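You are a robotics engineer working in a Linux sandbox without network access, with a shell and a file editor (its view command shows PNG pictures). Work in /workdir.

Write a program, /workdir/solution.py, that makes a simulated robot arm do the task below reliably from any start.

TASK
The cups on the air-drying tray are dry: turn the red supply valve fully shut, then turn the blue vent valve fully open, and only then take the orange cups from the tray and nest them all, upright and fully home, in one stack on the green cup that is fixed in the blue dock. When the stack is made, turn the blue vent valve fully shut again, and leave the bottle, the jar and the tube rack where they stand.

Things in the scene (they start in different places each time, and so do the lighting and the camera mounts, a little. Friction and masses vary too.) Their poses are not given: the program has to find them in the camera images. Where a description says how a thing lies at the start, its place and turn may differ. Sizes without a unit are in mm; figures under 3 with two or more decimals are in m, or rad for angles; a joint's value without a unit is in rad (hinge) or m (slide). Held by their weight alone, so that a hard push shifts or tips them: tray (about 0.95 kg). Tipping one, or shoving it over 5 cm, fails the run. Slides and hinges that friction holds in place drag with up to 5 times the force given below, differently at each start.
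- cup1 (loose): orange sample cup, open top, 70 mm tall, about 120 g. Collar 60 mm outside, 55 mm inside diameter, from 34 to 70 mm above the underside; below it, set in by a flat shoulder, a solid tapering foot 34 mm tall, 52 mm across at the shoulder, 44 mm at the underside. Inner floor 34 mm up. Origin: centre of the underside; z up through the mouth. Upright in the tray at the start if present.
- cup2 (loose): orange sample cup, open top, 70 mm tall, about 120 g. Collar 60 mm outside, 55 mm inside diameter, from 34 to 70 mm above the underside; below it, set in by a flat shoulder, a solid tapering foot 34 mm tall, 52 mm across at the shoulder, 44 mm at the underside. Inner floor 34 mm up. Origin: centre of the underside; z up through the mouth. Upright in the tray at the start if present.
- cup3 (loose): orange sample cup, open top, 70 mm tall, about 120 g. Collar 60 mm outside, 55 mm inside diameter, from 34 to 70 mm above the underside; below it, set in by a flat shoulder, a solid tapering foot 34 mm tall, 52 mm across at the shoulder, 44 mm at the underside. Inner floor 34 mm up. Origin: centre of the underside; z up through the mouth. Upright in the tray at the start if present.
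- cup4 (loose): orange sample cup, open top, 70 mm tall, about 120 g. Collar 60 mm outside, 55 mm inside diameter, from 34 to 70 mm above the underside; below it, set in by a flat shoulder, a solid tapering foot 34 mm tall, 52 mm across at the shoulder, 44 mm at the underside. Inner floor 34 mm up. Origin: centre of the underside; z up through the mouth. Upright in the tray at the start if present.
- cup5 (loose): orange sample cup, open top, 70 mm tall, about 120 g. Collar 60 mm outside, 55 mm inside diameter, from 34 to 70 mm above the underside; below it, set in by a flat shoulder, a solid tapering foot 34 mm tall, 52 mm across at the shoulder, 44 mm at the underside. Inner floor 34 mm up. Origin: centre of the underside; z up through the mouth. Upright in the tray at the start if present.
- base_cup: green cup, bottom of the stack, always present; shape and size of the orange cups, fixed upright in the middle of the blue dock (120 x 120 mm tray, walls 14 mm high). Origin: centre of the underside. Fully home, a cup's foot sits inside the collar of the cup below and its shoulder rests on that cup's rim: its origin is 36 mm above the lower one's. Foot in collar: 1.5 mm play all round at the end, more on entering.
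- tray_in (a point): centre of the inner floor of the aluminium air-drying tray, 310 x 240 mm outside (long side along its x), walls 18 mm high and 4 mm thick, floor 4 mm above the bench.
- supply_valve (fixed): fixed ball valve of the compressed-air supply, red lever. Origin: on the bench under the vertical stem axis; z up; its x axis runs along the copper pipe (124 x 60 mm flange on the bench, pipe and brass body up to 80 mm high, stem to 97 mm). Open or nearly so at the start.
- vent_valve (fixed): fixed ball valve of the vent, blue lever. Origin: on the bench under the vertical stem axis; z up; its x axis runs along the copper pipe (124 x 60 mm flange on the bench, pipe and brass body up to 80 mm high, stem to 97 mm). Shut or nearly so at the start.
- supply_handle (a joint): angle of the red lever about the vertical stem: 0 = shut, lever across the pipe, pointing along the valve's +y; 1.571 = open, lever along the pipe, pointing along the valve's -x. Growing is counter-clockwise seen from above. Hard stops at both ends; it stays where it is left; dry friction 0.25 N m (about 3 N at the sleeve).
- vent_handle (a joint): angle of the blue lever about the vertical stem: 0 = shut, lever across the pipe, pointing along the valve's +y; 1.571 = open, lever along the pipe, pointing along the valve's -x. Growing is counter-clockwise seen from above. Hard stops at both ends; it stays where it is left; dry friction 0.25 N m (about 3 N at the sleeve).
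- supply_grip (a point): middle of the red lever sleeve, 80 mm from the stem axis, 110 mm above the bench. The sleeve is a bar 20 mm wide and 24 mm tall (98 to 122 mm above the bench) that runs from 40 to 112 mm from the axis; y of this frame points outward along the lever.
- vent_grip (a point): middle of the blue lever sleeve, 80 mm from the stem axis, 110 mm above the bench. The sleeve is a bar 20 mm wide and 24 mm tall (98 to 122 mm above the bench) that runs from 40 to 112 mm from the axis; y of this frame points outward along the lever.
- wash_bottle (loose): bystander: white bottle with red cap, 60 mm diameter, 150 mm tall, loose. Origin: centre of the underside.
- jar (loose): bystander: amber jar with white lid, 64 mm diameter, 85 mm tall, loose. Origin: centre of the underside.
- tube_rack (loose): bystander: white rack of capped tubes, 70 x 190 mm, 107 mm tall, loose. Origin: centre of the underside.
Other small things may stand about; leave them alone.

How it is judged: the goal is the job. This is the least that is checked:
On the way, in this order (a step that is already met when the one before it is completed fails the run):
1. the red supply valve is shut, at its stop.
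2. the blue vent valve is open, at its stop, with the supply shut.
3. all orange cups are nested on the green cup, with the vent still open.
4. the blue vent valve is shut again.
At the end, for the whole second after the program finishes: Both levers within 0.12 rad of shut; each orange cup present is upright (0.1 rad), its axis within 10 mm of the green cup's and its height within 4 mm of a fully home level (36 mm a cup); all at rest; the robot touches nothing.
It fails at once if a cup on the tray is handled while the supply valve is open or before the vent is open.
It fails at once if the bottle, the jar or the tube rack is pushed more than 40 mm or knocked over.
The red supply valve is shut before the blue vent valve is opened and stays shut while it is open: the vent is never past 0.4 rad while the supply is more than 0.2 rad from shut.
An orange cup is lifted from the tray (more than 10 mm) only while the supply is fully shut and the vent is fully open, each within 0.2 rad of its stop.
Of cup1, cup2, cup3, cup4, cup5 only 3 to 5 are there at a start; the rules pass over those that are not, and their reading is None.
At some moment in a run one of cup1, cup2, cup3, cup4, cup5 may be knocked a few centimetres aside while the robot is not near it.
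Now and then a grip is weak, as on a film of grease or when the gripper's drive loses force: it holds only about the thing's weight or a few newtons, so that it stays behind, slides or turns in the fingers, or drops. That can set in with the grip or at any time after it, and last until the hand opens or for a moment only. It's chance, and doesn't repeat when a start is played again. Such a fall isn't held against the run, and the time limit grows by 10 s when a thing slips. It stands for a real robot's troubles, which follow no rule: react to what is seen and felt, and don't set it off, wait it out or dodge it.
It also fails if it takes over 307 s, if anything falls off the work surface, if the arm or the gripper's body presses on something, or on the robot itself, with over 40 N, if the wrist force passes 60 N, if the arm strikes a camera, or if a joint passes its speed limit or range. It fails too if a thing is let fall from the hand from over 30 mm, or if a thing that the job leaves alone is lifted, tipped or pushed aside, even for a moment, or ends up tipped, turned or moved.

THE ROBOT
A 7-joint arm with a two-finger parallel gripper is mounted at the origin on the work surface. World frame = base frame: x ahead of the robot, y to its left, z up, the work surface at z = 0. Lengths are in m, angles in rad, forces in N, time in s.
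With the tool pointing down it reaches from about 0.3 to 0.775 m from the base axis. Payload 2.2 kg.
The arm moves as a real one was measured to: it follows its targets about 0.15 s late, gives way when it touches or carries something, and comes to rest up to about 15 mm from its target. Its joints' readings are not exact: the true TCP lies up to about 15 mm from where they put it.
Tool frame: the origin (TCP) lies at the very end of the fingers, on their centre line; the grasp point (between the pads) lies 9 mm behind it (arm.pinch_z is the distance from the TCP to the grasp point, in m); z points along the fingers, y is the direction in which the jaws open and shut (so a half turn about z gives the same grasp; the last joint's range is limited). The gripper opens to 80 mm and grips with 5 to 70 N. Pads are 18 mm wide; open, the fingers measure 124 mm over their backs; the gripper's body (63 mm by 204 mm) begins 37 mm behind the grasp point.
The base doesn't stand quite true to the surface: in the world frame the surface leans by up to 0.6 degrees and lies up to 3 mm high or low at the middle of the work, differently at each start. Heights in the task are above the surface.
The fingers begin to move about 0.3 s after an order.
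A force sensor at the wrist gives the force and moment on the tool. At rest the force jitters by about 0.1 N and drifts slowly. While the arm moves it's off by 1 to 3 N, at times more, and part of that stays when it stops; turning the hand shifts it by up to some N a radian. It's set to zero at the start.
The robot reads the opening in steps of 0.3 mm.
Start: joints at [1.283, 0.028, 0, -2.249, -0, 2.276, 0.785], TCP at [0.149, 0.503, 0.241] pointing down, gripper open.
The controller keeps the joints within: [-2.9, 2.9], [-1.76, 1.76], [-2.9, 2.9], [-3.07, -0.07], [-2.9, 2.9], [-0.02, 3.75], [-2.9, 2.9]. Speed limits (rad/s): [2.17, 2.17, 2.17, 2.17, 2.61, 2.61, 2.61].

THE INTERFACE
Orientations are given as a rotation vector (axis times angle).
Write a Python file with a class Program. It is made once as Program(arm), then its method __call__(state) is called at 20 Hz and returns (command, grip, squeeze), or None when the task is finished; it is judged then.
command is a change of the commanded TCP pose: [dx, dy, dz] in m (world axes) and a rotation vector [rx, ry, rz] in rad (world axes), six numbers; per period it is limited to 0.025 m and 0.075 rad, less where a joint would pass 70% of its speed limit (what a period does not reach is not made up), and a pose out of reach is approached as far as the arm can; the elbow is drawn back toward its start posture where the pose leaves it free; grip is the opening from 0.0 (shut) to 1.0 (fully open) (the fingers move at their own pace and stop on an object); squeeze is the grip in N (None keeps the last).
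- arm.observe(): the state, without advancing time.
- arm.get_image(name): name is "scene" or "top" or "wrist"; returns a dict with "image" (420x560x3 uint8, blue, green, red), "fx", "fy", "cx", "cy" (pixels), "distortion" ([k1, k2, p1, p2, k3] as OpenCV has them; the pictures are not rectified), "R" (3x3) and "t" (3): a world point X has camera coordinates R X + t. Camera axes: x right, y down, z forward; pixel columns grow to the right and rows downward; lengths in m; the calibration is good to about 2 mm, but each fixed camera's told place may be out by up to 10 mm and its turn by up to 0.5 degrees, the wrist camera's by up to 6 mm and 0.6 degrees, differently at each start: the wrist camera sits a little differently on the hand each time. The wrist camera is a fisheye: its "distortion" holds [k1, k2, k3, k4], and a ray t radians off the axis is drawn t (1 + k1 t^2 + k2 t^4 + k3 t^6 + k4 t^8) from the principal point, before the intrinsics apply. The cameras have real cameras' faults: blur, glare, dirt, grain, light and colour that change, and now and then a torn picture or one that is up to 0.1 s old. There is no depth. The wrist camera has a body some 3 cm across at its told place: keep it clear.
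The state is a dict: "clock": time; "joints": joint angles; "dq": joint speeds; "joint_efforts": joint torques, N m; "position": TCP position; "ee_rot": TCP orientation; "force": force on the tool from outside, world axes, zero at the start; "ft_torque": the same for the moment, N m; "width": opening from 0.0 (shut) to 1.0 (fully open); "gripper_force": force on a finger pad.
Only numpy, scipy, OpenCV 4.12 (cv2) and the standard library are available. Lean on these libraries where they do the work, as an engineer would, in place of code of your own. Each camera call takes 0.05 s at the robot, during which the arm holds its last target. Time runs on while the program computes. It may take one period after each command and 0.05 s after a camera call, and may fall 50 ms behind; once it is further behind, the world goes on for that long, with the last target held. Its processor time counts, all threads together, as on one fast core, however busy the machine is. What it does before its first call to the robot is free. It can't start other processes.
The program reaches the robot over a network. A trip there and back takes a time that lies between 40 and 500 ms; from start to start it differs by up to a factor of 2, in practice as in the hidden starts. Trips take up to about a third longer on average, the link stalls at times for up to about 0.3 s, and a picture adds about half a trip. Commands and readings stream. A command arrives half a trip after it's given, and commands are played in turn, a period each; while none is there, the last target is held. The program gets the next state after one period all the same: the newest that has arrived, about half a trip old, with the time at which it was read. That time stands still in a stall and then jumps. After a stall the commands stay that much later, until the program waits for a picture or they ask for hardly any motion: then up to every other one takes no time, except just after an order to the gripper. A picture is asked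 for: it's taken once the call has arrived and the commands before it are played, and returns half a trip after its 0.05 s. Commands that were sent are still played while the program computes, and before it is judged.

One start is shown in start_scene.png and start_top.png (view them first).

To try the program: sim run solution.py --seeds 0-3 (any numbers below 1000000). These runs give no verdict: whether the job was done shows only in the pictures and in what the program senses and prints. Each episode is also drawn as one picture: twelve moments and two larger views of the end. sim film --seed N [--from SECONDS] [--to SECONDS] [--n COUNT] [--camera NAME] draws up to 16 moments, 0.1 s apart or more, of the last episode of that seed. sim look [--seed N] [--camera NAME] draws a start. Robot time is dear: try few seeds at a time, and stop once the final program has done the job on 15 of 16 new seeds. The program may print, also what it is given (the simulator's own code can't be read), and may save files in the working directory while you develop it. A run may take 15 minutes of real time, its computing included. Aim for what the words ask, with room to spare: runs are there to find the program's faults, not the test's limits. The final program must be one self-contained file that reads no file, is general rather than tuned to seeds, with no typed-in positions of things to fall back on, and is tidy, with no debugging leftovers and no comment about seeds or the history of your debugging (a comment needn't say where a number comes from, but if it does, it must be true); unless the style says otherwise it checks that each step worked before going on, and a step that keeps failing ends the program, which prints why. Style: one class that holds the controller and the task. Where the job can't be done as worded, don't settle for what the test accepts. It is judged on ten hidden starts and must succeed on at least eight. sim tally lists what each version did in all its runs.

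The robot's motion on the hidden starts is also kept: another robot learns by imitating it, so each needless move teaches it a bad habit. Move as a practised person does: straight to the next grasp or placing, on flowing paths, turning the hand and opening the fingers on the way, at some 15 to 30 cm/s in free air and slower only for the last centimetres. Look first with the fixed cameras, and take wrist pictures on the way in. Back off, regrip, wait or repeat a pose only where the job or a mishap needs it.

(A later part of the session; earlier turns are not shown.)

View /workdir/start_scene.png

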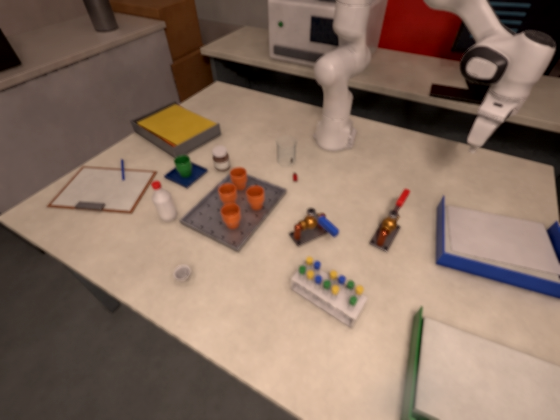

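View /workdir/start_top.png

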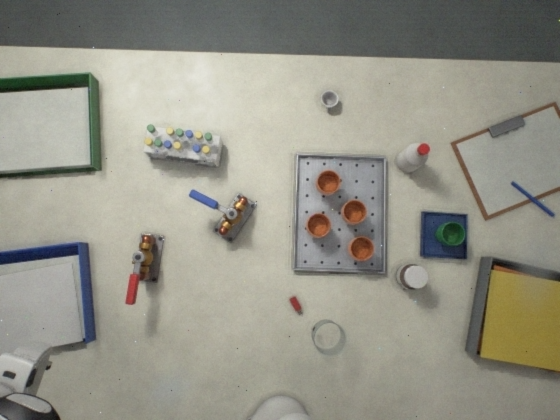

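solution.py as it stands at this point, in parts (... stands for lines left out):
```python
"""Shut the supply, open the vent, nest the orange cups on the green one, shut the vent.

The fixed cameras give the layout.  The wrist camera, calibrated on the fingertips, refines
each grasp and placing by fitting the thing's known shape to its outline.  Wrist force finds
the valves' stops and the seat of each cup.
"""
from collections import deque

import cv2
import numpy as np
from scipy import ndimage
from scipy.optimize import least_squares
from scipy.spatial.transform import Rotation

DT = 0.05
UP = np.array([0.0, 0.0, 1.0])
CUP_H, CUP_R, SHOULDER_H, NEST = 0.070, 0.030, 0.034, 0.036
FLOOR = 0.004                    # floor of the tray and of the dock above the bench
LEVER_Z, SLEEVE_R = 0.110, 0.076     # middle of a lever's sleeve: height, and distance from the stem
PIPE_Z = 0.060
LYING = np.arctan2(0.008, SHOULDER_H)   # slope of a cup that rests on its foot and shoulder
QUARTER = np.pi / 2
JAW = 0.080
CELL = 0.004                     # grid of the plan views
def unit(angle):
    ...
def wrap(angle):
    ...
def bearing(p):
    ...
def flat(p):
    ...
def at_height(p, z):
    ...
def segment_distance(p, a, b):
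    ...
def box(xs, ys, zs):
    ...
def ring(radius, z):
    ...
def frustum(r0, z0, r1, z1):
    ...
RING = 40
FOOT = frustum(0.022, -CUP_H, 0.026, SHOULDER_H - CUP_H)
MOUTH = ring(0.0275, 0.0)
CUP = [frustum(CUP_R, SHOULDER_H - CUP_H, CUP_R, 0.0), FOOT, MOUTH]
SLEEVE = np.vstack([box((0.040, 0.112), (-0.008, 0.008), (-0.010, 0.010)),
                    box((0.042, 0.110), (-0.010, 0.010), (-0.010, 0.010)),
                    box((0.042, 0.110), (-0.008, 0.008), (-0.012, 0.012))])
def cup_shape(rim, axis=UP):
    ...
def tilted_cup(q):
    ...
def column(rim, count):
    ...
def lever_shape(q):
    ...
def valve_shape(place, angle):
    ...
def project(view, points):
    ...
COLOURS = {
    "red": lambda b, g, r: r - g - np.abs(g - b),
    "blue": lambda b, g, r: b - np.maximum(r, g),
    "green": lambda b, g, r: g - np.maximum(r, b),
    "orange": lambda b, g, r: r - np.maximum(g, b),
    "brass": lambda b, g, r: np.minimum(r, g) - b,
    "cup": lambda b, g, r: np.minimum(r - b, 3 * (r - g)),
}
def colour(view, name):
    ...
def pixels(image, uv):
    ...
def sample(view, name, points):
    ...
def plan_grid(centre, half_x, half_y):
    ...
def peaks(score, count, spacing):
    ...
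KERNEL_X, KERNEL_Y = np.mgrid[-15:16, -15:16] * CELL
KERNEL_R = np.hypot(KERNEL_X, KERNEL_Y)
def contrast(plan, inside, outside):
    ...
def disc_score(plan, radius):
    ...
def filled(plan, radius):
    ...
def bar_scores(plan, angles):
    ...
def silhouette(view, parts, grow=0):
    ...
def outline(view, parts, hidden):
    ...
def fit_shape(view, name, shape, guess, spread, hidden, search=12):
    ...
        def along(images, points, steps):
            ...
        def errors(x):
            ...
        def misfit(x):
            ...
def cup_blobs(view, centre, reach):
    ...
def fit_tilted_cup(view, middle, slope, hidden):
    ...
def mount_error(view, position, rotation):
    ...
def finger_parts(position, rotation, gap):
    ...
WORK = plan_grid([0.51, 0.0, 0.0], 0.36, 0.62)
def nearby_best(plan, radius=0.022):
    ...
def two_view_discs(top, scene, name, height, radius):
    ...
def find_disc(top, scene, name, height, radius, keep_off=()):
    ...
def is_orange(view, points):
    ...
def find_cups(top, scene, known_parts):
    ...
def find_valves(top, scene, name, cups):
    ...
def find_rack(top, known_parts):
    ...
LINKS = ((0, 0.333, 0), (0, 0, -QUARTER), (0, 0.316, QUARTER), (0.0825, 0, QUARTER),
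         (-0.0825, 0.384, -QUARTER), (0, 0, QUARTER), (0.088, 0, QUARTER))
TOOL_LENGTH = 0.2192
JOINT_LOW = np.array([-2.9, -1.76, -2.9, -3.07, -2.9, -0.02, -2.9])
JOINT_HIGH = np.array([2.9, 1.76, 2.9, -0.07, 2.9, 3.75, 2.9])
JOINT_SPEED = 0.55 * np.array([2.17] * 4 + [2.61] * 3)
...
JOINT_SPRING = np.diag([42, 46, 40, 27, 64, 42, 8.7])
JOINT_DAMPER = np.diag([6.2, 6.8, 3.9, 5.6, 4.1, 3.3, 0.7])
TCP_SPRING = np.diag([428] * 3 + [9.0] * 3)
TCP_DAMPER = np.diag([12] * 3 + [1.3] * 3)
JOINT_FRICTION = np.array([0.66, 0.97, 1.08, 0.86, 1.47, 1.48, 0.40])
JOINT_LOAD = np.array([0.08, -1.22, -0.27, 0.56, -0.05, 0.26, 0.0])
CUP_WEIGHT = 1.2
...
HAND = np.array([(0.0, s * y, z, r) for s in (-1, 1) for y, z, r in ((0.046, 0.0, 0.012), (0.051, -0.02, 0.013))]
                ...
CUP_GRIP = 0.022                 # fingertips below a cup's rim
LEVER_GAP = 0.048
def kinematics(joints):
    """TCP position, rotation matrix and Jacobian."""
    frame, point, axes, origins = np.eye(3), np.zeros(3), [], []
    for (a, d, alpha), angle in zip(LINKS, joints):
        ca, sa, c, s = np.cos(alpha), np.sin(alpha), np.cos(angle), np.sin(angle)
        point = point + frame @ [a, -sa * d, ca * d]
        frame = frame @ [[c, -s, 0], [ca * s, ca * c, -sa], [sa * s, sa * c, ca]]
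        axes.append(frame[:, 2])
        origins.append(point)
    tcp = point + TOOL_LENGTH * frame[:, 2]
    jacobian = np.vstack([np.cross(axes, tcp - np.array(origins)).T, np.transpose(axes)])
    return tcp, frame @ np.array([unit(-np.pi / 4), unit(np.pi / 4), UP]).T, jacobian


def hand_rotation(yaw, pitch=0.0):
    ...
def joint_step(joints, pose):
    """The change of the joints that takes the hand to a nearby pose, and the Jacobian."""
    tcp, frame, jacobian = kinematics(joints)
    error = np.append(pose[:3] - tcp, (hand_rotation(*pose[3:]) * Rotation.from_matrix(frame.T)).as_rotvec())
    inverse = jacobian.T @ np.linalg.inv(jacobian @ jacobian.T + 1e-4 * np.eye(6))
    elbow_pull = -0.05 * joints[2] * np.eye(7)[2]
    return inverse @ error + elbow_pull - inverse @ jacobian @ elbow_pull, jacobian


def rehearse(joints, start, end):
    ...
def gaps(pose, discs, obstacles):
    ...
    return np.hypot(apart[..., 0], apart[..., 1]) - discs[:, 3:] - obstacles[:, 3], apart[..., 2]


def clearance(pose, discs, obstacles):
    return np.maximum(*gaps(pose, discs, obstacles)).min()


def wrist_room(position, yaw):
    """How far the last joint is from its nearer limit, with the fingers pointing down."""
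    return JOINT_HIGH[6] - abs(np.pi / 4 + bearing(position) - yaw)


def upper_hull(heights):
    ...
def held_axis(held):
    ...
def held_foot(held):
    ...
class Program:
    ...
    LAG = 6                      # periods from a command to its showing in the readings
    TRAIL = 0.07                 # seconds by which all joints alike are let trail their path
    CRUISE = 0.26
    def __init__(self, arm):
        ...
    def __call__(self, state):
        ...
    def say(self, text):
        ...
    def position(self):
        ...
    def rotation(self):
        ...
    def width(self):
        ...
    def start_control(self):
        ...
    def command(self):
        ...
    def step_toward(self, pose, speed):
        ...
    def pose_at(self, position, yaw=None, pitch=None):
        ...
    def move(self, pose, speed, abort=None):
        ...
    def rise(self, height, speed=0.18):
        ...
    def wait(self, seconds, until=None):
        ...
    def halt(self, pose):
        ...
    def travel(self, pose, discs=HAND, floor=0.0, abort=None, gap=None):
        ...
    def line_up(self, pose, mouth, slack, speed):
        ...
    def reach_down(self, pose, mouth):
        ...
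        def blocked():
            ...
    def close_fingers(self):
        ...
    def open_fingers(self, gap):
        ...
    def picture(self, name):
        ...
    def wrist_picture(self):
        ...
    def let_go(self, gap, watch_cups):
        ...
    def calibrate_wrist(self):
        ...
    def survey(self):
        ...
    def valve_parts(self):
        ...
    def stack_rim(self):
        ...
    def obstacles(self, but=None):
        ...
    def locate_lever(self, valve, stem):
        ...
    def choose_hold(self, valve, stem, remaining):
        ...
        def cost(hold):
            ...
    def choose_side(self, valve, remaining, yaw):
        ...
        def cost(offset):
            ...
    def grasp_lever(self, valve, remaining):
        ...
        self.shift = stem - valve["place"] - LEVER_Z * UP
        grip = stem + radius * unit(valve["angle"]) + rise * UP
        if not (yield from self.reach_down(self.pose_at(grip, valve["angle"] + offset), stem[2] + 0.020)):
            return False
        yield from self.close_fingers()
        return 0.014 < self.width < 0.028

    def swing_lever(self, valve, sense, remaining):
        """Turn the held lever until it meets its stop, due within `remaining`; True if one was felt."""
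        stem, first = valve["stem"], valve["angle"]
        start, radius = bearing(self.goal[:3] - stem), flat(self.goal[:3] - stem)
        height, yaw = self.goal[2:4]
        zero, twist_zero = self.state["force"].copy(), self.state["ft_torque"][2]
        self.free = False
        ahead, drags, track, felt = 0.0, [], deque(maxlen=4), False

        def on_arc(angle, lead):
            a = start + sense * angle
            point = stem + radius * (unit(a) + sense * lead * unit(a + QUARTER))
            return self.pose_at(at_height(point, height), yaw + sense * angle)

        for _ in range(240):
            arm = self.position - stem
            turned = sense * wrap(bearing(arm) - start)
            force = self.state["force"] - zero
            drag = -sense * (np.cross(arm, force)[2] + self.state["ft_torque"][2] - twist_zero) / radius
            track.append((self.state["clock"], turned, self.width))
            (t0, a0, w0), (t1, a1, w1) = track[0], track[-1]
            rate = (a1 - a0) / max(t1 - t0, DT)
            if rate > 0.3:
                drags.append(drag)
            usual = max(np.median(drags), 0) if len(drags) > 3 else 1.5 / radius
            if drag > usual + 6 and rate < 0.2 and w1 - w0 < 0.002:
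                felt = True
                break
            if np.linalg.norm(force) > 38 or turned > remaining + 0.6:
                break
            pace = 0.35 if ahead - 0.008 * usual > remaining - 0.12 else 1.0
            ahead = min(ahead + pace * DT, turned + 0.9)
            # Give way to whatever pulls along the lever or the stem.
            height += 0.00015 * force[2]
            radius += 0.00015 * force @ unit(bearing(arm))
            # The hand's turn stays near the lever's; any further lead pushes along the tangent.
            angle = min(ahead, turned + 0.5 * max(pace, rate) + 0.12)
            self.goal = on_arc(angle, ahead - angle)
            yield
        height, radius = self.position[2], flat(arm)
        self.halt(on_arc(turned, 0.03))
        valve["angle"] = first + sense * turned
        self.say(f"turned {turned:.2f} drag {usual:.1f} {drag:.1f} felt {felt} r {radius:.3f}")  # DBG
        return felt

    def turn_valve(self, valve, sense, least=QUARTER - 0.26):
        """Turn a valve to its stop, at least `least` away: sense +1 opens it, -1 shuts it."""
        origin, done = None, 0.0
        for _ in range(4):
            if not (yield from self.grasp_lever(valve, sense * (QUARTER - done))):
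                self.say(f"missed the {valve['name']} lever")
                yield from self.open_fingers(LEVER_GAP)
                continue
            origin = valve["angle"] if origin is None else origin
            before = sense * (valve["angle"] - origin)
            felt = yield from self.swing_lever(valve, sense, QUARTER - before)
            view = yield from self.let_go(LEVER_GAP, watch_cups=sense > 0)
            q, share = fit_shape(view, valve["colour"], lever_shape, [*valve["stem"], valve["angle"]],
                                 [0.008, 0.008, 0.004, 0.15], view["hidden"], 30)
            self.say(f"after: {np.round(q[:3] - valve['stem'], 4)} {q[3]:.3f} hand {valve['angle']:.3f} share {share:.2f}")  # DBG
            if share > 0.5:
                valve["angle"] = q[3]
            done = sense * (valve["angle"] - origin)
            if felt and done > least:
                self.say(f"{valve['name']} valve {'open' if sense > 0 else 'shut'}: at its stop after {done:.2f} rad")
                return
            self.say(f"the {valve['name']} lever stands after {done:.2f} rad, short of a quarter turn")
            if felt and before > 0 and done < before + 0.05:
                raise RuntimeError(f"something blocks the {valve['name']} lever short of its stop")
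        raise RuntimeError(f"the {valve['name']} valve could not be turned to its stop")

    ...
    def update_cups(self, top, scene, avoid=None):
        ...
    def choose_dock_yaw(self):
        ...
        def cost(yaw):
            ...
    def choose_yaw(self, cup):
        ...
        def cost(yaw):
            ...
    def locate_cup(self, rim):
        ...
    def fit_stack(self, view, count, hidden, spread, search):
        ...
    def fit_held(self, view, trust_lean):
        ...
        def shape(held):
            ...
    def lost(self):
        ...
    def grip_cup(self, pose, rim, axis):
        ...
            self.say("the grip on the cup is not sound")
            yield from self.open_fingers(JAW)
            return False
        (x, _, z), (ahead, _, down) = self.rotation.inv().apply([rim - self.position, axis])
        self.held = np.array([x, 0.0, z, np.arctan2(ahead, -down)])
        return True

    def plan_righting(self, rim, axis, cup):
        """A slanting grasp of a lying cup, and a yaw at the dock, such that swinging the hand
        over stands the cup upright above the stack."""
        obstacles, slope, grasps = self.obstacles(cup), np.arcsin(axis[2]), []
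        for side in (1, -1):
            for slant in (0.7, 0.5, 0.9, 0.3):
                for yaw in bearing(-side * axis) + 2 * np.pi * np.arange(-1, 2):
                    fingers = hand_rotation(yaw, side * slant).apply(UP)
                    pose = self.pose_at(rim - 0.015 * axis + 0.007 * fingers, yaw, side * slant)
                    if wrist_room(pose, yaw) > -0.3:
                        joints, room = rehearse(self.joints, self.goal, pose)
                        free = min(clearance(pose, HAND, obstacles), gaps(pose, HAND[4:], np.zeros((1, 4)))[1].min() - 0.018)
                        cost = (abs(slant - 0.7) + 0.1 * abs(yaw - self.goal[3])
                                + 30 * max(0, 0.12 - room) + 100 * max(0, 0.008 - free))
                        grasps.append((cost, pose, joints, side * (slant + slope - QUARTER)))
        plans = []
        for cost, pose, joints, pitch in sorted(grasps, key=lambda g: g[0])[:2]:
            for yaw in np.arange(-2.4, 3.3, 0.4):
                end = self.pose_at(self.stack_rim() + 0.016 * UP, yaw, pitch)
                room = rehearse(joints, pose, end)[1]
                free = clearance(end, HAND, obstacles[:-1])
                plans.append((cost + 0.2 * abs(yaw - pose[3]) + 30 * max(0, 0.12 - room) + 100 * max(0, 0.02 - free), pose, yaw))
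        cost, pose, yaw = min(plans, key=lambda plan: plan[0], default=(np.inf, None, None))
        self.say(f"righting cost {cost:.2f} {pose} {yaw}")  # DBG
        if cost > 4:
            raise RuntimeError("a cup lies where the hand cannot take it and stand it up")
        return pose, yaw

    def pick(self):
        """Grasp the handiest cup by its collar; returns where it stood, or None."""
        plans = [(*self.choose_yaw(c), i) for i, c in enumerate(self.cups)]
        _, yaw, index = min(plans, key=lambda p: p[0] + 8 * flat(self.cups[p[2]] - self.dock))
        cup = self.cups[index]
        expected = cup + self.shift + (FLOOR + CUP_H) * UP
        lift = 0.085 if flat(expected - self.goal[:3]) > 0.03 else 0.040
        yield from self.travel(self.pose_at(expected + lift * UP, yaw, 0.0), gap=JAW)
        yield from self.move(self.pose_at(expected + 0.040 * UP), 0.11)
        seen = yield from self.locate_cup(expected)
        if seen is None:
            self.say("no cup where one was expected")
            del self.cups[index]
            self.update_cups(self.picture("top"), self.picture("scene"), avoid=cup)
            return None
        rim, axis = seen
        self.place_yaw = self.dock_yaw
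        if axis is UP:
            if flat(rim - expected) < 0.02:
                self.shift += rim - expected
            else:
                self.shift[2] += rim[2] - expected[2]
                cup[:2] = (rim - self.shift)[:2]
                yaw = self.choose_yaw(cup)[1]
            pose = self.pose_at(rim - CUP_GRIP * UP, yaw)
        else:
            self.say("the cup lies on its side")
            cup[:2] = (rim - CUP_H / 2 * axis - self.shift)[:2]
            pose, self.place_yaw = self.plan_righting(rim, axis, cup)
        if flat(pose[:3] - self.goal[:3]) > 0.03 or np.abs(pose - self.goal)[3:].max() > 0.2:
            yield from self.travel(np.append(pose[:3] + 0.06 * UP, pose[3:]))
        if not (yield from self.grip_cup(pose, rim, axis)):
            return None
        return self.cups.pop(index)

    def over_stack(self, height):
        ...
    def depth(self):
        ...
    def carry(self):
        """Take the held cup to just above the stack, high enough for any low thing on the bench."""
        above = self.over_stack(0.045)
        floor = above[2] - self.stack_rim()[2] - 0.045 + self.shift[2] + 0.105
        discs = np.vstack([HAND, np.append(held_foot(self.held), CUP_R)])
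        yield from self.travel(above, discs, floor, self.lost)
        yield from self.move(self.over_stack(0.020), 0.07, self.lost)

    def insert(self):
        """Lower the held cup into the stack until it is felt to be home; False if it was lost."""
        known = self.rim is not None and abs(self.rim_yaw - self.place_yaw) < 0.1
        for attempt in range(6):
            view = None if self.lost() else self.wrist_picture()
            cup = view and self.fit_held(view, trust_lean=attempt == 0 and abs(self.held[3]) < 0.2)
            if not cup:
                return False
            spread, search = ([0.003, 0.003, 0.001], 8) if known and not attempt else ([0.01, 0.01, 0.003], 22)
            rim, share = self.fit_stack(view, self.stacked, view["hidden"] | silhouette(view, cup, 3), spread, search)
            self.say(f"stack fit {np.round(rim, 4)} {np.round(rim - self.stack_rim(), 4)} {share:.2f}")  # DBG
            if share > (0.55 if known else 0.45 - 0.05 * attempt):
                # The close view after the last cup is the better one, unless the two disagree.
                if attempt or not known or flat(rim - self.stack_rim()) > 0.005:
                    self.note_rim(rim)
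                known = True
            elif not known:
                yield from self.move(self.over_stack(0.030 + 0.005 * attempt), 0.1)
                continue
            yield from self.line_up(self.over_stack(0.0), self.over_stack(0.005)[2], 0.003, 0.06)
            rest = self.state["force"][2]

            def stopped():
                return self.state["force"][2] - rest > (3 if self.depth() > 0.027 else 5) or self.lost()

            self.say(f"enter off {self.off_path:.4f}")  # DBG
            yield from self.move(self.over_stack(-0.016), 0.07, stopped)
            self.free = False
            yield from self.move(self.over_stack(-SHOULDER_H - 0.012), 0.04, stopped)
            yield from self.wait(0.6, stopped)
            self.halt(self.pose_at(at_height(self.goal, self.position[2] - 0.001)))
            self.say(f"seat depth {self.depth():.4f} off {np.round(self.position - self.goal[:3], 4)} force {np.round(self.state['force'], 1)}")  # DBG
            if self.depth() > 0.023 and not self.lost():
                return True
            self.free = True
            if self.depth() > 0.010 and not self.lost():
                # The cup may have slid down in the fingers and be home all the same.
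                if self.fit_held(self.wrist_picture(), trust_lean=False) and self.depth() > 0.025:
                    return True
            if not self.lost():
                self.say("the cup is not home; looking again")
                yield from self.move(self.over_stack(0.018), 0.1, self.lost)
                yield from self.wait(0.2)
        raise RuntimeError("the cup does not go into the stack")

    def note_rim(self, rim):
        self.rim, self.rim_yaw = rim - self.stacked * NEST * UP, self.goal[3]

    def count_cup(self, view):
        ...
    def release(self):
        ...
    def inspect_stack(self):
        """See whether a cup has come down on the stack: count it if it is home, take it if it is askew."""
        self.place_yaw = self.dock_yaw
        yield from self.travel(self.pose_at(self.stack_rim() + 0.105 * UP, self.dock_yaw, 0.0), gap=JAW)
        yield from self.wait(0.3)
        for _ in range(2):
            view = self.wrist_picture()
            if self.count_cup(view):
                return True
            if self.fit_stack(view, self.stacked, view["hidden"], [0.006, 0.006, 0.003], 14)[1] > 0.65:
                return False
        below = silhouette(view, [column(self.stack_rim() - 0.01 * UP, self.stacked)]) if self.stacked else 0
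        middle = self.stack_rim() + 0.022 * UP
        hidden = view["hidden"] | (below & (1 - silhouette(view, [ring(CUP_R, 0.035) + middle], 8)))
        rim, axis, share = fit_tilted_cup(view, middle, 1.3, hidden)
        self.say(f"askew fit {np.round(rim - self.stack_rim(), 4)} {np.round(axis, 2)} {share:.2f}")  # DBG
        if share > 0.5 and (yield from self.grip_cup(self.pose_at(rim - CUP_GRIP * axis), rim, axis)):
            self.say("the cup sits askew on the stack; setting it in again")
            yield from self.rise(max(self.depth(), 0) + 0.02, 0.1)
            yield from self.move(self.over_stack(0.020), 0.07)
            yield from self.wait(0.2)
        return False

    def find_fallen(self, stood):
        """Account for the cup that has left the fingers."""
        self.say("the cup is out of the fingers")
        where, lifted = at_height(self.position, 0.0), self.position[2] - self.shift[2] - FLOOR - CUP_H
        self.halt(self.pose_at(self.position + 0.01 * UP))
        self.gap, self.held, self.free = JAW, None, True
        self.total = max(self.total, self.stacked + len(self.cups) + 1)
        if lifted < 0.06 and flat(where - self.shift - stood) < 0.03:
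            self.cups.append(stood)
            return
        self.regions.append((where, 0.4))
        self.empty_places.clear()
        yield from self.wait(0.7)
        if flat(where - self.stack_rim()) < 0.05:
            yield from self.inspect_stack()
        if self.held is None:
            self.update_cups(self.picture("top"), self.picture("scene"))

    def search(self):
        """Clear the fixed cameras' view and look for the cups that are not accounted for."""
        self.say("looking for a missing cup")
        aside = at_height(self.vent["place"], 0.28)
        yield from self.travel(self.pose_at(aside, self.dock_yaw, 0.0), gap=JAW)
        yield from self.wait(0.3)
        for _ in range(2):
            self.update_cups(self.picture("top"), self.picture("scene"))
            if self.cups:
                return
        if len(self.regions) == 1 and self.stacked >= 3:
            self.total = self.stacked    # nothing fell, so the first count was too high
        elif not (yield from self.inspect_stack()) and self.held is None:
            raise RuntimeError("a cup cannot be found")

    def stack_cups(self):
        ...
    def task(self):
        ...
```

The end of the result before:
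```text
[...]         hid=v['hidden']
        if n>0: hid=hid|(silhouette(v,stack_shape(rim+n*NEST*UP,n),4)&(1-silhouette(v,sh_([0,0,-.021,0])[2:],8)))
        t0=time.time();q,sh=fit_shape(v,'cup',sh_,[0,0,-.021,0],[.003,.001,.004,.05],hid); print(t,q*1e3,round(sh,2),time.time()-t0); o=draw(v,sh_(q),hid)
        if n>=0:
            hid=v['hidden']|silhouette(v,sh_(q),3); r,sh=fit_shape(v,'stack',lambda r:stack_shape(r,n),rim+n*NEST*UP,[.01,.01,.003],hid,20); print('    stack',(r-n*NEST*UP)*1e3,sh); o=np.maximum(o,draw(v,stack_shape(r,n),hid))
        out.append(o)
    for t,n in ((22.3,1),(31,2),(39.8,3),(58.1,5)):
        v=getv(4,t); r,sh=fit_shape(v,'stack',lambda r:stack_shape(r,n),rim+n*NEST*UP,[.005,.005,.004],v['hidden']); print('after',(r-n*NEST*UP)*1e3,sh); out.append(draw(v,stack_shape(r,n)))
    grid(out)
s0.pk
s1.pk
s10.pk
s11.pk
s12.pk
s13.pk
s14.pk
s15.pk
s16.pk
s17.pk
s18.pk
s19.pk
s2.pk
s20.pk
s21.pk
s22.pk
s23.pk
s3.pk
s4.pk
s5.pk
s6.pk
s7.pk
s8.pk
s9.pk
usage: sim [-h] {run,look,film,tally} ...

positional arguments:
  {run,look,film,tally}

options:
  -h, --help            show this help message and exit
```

```bash
cd /workdir && python3 - <<'P'
s=open('part2.py').read()
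def rep(a,b):
    global s
    assert s.count(a)==1,(s.count(a),a)
    s=s.replace(a,b)
rep('"""TCP position, rotation matrix and Jacobian."""','"""TCP position, rotation matrix, Jacobian and the joints\' places."""')
rep("UP]).T, jacobian\n","UP]).T, jacobian, origins\n")
rep("tcp, frame, jacobian = kinematics(joints)","tcp, frame, jacobian, _ = kinematics(joints)")
rep('''def wrist_room(position''','''def wrist_clearance(joints, obstacles):
    """The least gap from the arm's wrist, taken as three balls, to the obstacles or the bench."""
    tcp, frame, _, origins = kinematics(joints)
    balls = np.array([origins[5], origins[6], tcp - 0.14 * frame[:, 2]])
    apart = balls[:, None] - obstacles[:, :3]
    gap = np.maximum(np.hypot(apart[..., 0], apart[..., 1]) - obstacles[:, 3], apart[..., 2]).min()
    return min(gap, balls[:, 2].min() - 0.03) - 0.06


def wrist_room(position''')
# levers
rep('''    def swing_lever(self, valve, sense, remaining):
        """Turn the held lever until it meets its stop, due within `remaining`; True if one was felt."""''','''    def swing_lever(self, valve, sense, earliest):
        """Turn the held lever until it meets its stop, slowly from `earliest` on; True if one was felt."""''')
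rep('''            if drag > usual + 6 and rate < 0.2 and w1 - w0 < 0.002:
                felt = True
                break
            if np.linalg.norm(force) > 38 or turned > remaining + 0.6:
                break
            pace = 0.35 if ahead - 0.008 * usual > remaining - 0.12 else 1.0
''','''            felt = drag > usual + 20 or (drag > usual + 6 and rate < 0.2 and w1 - w0 < 0.002)
            if felt or np.linalg.norm(force) > 38 or turned > earliest + 0.8:
                break
            pace = 0.35 if ahead - 0.008 * usual > earliest else 1.0
''')
rep("self.swing_lever(valve, sense, QUARTER - before)","self.swing_lever(valve, sense, least - before)")
rep('''lever stands after {done:.2f} rad, short of a quarter turn")''','''lever stands after {done:.2f} rad and may not be at its stop")''')
a=s.index("    def plan_righting"); b=s.index("    def pick(self)")
s=s[:a]+'''    def plan_righting(self, rim, axis, cup):
        """A slanting grasp of a lying cup, and a yaw at the dock, such that swinging the hand
        over stands the cup upright above the stack."""
        obstacles, slope, grasps, plans = self.obstacles(cup), np.arcsin(axis[2]), [], []

        def strain(joints, start, end, things):
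            joints, room = rehearse(joints, start, end)
            over_bench = gaps(end, HAND[4:], np.append(self.shift, 0)[None])[1].min() - 0.010
            free = min(clearance(end, HAND, things), wrist_clearance(joints, things), over_bench)
            return 30 * max(0, 0.1 - room) + 150 * max(0, 0.012 - free), joints

        for side, slant, turns in product((1, -1), (0.7, 0.5, 0.9, 0.3, 0.0), (-1, 0, 1)):
            yaw = bearing(-side * axis) + 2 * np.pi * turns
            fingers = hand_rotation(yaw, side * slant).apply(UP)
            pose = self.pose_at(rim - 0.015 * axis + 0.007 * fingers, yaw, side * slant)
            if wrist_room(pose, yaw) > -0.3:
                cost, joints = strain(self.joints, self.goal, pose, obstacles)
                cost += abs(slant - 0.7) + 0.1 * abs(yaw - self.goal[3])
                grasps.append((cost, pose, joints, side * (slant + slope - QUARTER)))
        for cost, pose, joints, pitch in sorted(grasps, key=lambda g: g[0])[:3]:
            for yaw in np.arange(-2.8, 3.3, 0.4):
                end = self.pose_at(self.stack_rim() + 0.016 * UP, yaw, pitch)
                plans.append((cost + 0.2 * abs(yaw - pose[3]) + strain(joints, pose, end, obstacles[:-1])[0], pose, yaw))
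        cost, pose, yaw = min(plans, key=lambda plan: plan[0], default=(np.inf, None, None))
        self.say(f"righting cost {cost:.2f} {pose} {yaw}")  # DBG
        if cost > 4:
            raise RuntimeError("a cup lies where the hand cannot take it and stand it up")
        return pose, yaw

'''+s[b:]
rep('''        yield from self.travel(above, discs, floor, self.lost)
''','''        if above[4] > 0.3:
            # Held like this the cup will hide the stack, so look at the stack from just short of it.
            yield from self.travel(above - np.append(0.07 * unit(above[3]), [0, 0]), discs, floor, self.lost)
            yield from self.wait(0.5, self.lost)
            self.look_at_stack(known=False, least=0.4)
            above = self.over_stack(0.045)
        yield from self.travel(above, discs, floor, self.lost)
''')
a=s.index("    def insert(self)"); b=s.index("            yield from self.line_up(self.over_stack(0.0)")
s=s[:a]+'''    def look_at_stack(self, known, least):
        """Update the held cup and the stack's rim from a wrist picture; False if the cup is gone."""
        view = None if self.lost() else self.wrist_picture()
        cup = view and self.fit_held(view, trust_lean=known and abs(self.held[3]) < 0.2)
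        if not cup:
            return False
        spread, search = ([0.003, 0.003, 0.001], 8) if known else ([0.01, 0.01, 0.003], 22)
        rim, share = self.fit_stack(view, self.stacked, view["hidden"] | silhouette(view, cup, 3), spread, search)
        self.say(f"stack fit {np.round(rim, 4)} {np.round(rim - self.stack_rim(), 4)} {share:.2f}")  # DBG
        # The close view after the last cup is the better one, unless the two disagree.
        if share > least and not (known and flat(rim - self.stack_rim()) < 0.005):
            self.note_rim(rim)
        return True

    def rim_known(self):
        """Whether the stack's rim has been seen with the hand turned as it is now."""
        return self.rim is not None and np.all(np.abs(self.rim_turn - self.goal[3:]) < [0.1, 0.3])

    def insert(self):
        """Lower the held cup into the stack until it is felt to be home; False if it was lost."""
        for attempt in range(6):
            known = self.rim_known()
            if not self.look_at_stack(known and not attempt, 0.55 if known else 0.45 - 0.05 * attempt):
                return False
            if not self.rim_known() and attempt < 3:
                yield from self.move(self.over_stack(0.035 + 0.015 * attempt), 0.1)
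                continue
'''+s[b:]
rep("self.rim, self.rim_yaw = rim - self.stacked * NEST * UP, self.goal[3]","self.rim, self.rim_turn = rim - self.stacked * NEST * UP, self.goal[3:].copy()")
rep('''        if lifted < 0.06 and flat''','''        yield from self.wait(0.3)
        yield from self.open_fingers(JAW)
        if lifted < 0.06 and flat''')
rep('''        self.empty_places.clear()
        yield from self.wait(0.7)
''','''        self.empty_places.clear()
''')
open('part2.py','w').write(s)
s=open('part1.py').read()
rep("from collections import deque\n","from collections import deque\nfrom itertools import product\n")
open('part1.py','w').write(s)
P
cat part1.py part2.py > solution.py
cat > mc.py <<'P'
import solution as S, pickle, numpy as np, time
from solution import *
class A:
    def __init__(s,d): s.d=d
    def get_image(s,n): return s.d[n]
    def observe(s): return {'clock':0}
rng=np.random.default_rng(0); res=[]
for seed in range(24):
    d=pickle.load(open('d0/s%d.pk'%seed,'rb')); p=Program(A(d)); p.state={'clock':0}; p.path=deque([0]); msgs=[]; p.say=msgs.append
    p.survey(); p.supply['angle']-=1.5; p.vent['angle']+=1.5; allc=list(p.cups)
    for k in range(4):
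        p.stacked=rng.integers(len(allc)); p.cups=allc[p.stacked+1:]
        while 1:
            u=rng.uniform(); c=allc[0]*u+(1-u)*p.dock+np.append(rng.normal(0,.07,2),0)
            o=p.obstacles()
            if (np.hypot(*(o[:,:2]-c[:2]).T)-o[:,3]).min()>.045 and flat(c)<.78: break
        p.cups=p.cups+[c]
        q0=np.array([1.283,0.028,0,-2.249,0,2.276,.785]); g0=np.array([.149,.503,.241,1.283,0]); p.goal=np.array([c[0],c[1],.114,bearing(c)+rng.uniform(-.5,1),0])
        p.joints=rehearse(q0,g0,p.goal)[0]
        rim,axis=tilted_cup(np.array([c[0],c[1],.031,rng.uniform(-3.14,3.14),LYING])); t=time.time()
        try: pose,yaw=p.plan_righting(rim,axis,c); res.append(1); print(seed,p.stacked,'pitch %.1f'%pose[4],msgs[-1][:20],'%.2f'%(time.time()-t))
        except RuntimeError: res.append(0); print(seed,p.stacked,'FAIL',np.round(c,2),np.round(axis,1),msgs[-1][:90])
print(np.mean(res))
P
python3 mc.py
```

```text
0 2 pitch 0.7 righting cost 2.32 [ 0.22
0 1 pitch -0.3 righting cost 0.63 [ 0.24
0 2 pitch 0.5 righting cost 0.29 [ 0.24
0 0 pitch 0.3 righting cost 3.73 [ 0.26
1 0 pitch 0.7 righting cost 0.19 [ 0.21
1 2 pitch 0.3 righting cost 0.53 [ 0.23
1 2 pitch 0.7 righting cost 0.40 [ 0.23
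1 2 pitch -0.5 righting cost 0.34 [ 0.22
2 3 pitch 0.5 righting cost 0.30 [ 0.23
2 1 pitch -0.7 righting cost 0.24 [ 0.24
2 2 FAIL [ 0.51 -0.34  0.  ] [0.9 0.5 0.2] righting cost 6.83 [ 0.5254866  -0.33048785  0.02858079  0.50448738 -0.        ] 0.3999999
2 0 pitch -0.3 righting cost 0.80 [ 0.23
3 1 pitch -0.0 righting cost 0.75 [ 0.23
3 1 pitch 0.5 righting cost 0.39 [ 0.23
3 0 pitch 0.3 righting cost 3.65 [ 0.24
3 0 pitch 0.5 righting cost 0.40 [ 0.24
4 4 pitch 0.5 righting cost 0.45 [ 0.24
4 4 pitch 0.7 righting cost 0.15 [ 0.21
4 3 FAIL [ 0.59 -0.39  0.  ] [-0.1 -1.   0.2] righting cost 7.84 [ 0.58883758 -0.4031171   0.02943771  1.42005266  0.5       ] 1.5999999
4 0 pitch -0.0 righting cost 3.12 [ 0.22
5 1 pitch -0.7 righting cost 2.28 [ 0.26
5 1 pitch 0.7 righting cost 0.15 [ 0.22
5 0 pitch 0.7 righting cost 0.18 [ 0.23
5 0 pitch -0.5 righting cost 0.33 [ 0.22
6 2 pitch -0.3 righting cost 0.54 [ 0.22
6 2 pitch 0.0 righting cost 0.88 [ 0.23
6 3 pitch 0.7 righting cost 1.27 [ 0.23
6 1 pitch -0.3 righting cost 0.43 [ 0.21
7 2 pitch 0.7 righting cost 0.07 [ 0.23
7 1 pitch -0.7 righting cost 0.20 [ 0.22
7 1 pitch -0.7 righting cost 0.08 [ 0.20
7 0 pitch -0.0 righting cost 2.67 [ 0.22
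8 1 pitch -0.5 righting cost 0.48 [ 0.22
8 0 pitch -0.0 righting cost 2.93 [ 0.22
8 0 pitch -0.0 righting cost 3.53 [ 0.21
8 1 pitch 0.5 righting cost 0.66 [ 0.20
9 0 pitch 0.3 righting cost 0.63 [ 0.20
9 3 pitch 0.0 righting cost 1.74 [ 0.23
9 1 pitch 0.5 righting cost 0.36 [ 0.21
9 3 FAIL [ 0.55 -0.11  0.  ] [-0.1 -1.   0.2] righting cost 5.50 [ 0.54251073 -0.13024104  0.02858079  1.41665527  0.        ] 1.5999999
10 1 pitch 0.7 righting cost 0.03 [ 0.21
10 1 pitch -0.0 righting cost 2.65 [ 0.20
10 2 pitch 0.7 righting cost 0.07 [ 0.20
10 3 pitch 0.0 righting cost 3.22 [ 0.21
11 0 pitch -0.0 righting cost 2.46 [ 0.22
11 2 FAIL [ 0.22 -0.08  0.  ] [ 0.9 -0.4  0.2] righting cost 7.35 [ 0.23811203 -0.08810105  0.03022689 -0.38164231 -0.7       ] -0.400000
11 1 pitch 0.0 righting cost 2.93 [ 0.21
11 1 pitch 0.7 righting cost 0.05 [ 0.22
12 3 pitch -0.5 righting cost 0.28 [ 0.20
12 0 pitch 0.7 righting cost 0.43 [ 0.19
12 0 pitch 0.5 righting cost 0.48 [ 0.21
12 0 pitch 0.7 righting cost 3.36 [ 0.20
13 3 pitch 0.0 righting cost 1.04 [ 0.21
13 0 FAIL [ 0.57 -0.19  0.  ] [-0.9  0.3  0.2] righting cost 5.05 [ 0.55087639 -0.18460372  0.02943771 -0.34683786  0.5       ] -4.440892
13 0 pitch 0.5 righting cost 0.33 [ 0.20
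13 0 pitch -0.0 righting cost 3.77 [ 0.21
14 2 pitch 0.0 righting cost 2.47 [ 0.21
14 4 pitch 0.0 righting cost 2.71 [ 0.21
14 2 pitch -0.7 righting cost 0.07 [ 0.21
14 4 pitch -0.7 righting cost 0.01 [ 0.20
15 0 pitch -0.7 righting cost 0.16 [ 0.20
15 1 pitch -0.0 righting cost 0.85 [ 0.21
15 0 pitch -0.0 righting cost 2.45 [ 0.21
15 1 pitch -0.0 righting cost 0.80 [ 0.20
16 0 FAIL [0.53 0.21 0.  ] [-0.2  0.9  0.2] righting cost 37.97 [ 0.52609086  0.23104894  0.02858079 -1.32764508  0.        ] 2.799999
16 0 FAIL [0.56 0.36 0.  ] [-0.4  0.9  0.2] righting cost 33.89 [ 0.54961666  0.37318026  0.02943771  1.98140535 -0.5       ] 0.399999
16 2 FAIL [0.62 0.02 0.  ] [0.9 0.3 0.2] righting cost 32.90 [ 0.63598593  0.0286628   0.02943771  0.28730296 -0.5       ] -4.44089
16 0 FAIL [0.49 0.15 0.  ] [-0.4 -0.9  0.2] righting cost 31.28 [0.48459231 0.13230487 0.02889343 1.14902563 0.3       ] 3.19999999999
17 4 pitch 0.7 righting cost 0.15 [ 0.23
17 4 pitch 0.7 righting cost 0.17 [ 0.24
17 2 FAIL [ 0.54 -0.26  0.  ] [-1.  -0.1  0.2] righting cost 6.38 [ 0.52281774 -0.26609383  0.02858079  0.08786641  0.        ] 0.3999999
17 2 pitch -0.0 righting cost 2.59 [ 0.22
18 2 pitch 0.5 righting cost 1.67 [ 0.20
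18 1 pitch -0.5 righting cost 0.22 [ 0.21
18 3 pitch -0.7 righting cost 0.17 [ 0.20
18 3 pitch -0.3 righting cost 0.42 [ 0.20
19 3 pitch 0.7 righting cost 0.10 [ 0.22
19 2 pitch 0.3 righting cost 2.55 [ 0.20
19 1 pitch 0.3 righting cost 0.55 [ 0.19
19 1 pitch -0.7 righting cost 0.13 [ 0.20
20 0 pitch 0.3 righting cost 0.51 [ 0.23
20 2 FAIL [ 0.44 -0.17  0.  ] [ 1.  -0.1  0.2] righting cost 6.84 [ 0.45459163 -0.16807995  0.03022689 -0.09340134 -0.7       ] -4.440892
20 1 pitch 0.5 righting cost 0.32 [ 0.20
20 2 FAIL [ 0.47 -0.16  0.  ] [-0.7 -0.6  0.2] righting cost 4.55 [ 0.45802917 -0.17030888  0.02858079  0.72554448  0.        ] 0.7999999
21 3 pitch 0.7 righting cost 0.12 [ 0.21
21 2 pitch 0.7 righting cost 0.16 [ 0.20
21 2 pitch -0.7 righting cost 0.17 [ 0.20
21 0 pitch 0.3 righting cost 0.55 [ 0.21
22 2 pitch -0.3 righting cost 0.45 [ 0.19
22 2 pitch 0.7 righting cost 0.09 [ 0.20
22 2 pitch 0.0 righting cost 0.94 [ 0.21
22 1 pitch 0.3 righting cost 0.47 [ 0.20
23 1 pitch -0.0 righting cost 0.90 [ 0.20
23 2 FAIL [ 0.61 -0.34  0.  ] [-0.9  0.2  0.2] righting cost 5.13 [ 0.5927741  -0.34007068  0.02858079 -0.23859109  0.        ] 0.7999999
23 0 pitch 0.7 righting cost 0.16 [ 0.20
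23 1 pitch 0.5 righting cost 0.35 [ 0.20
0.8645833333333334
```

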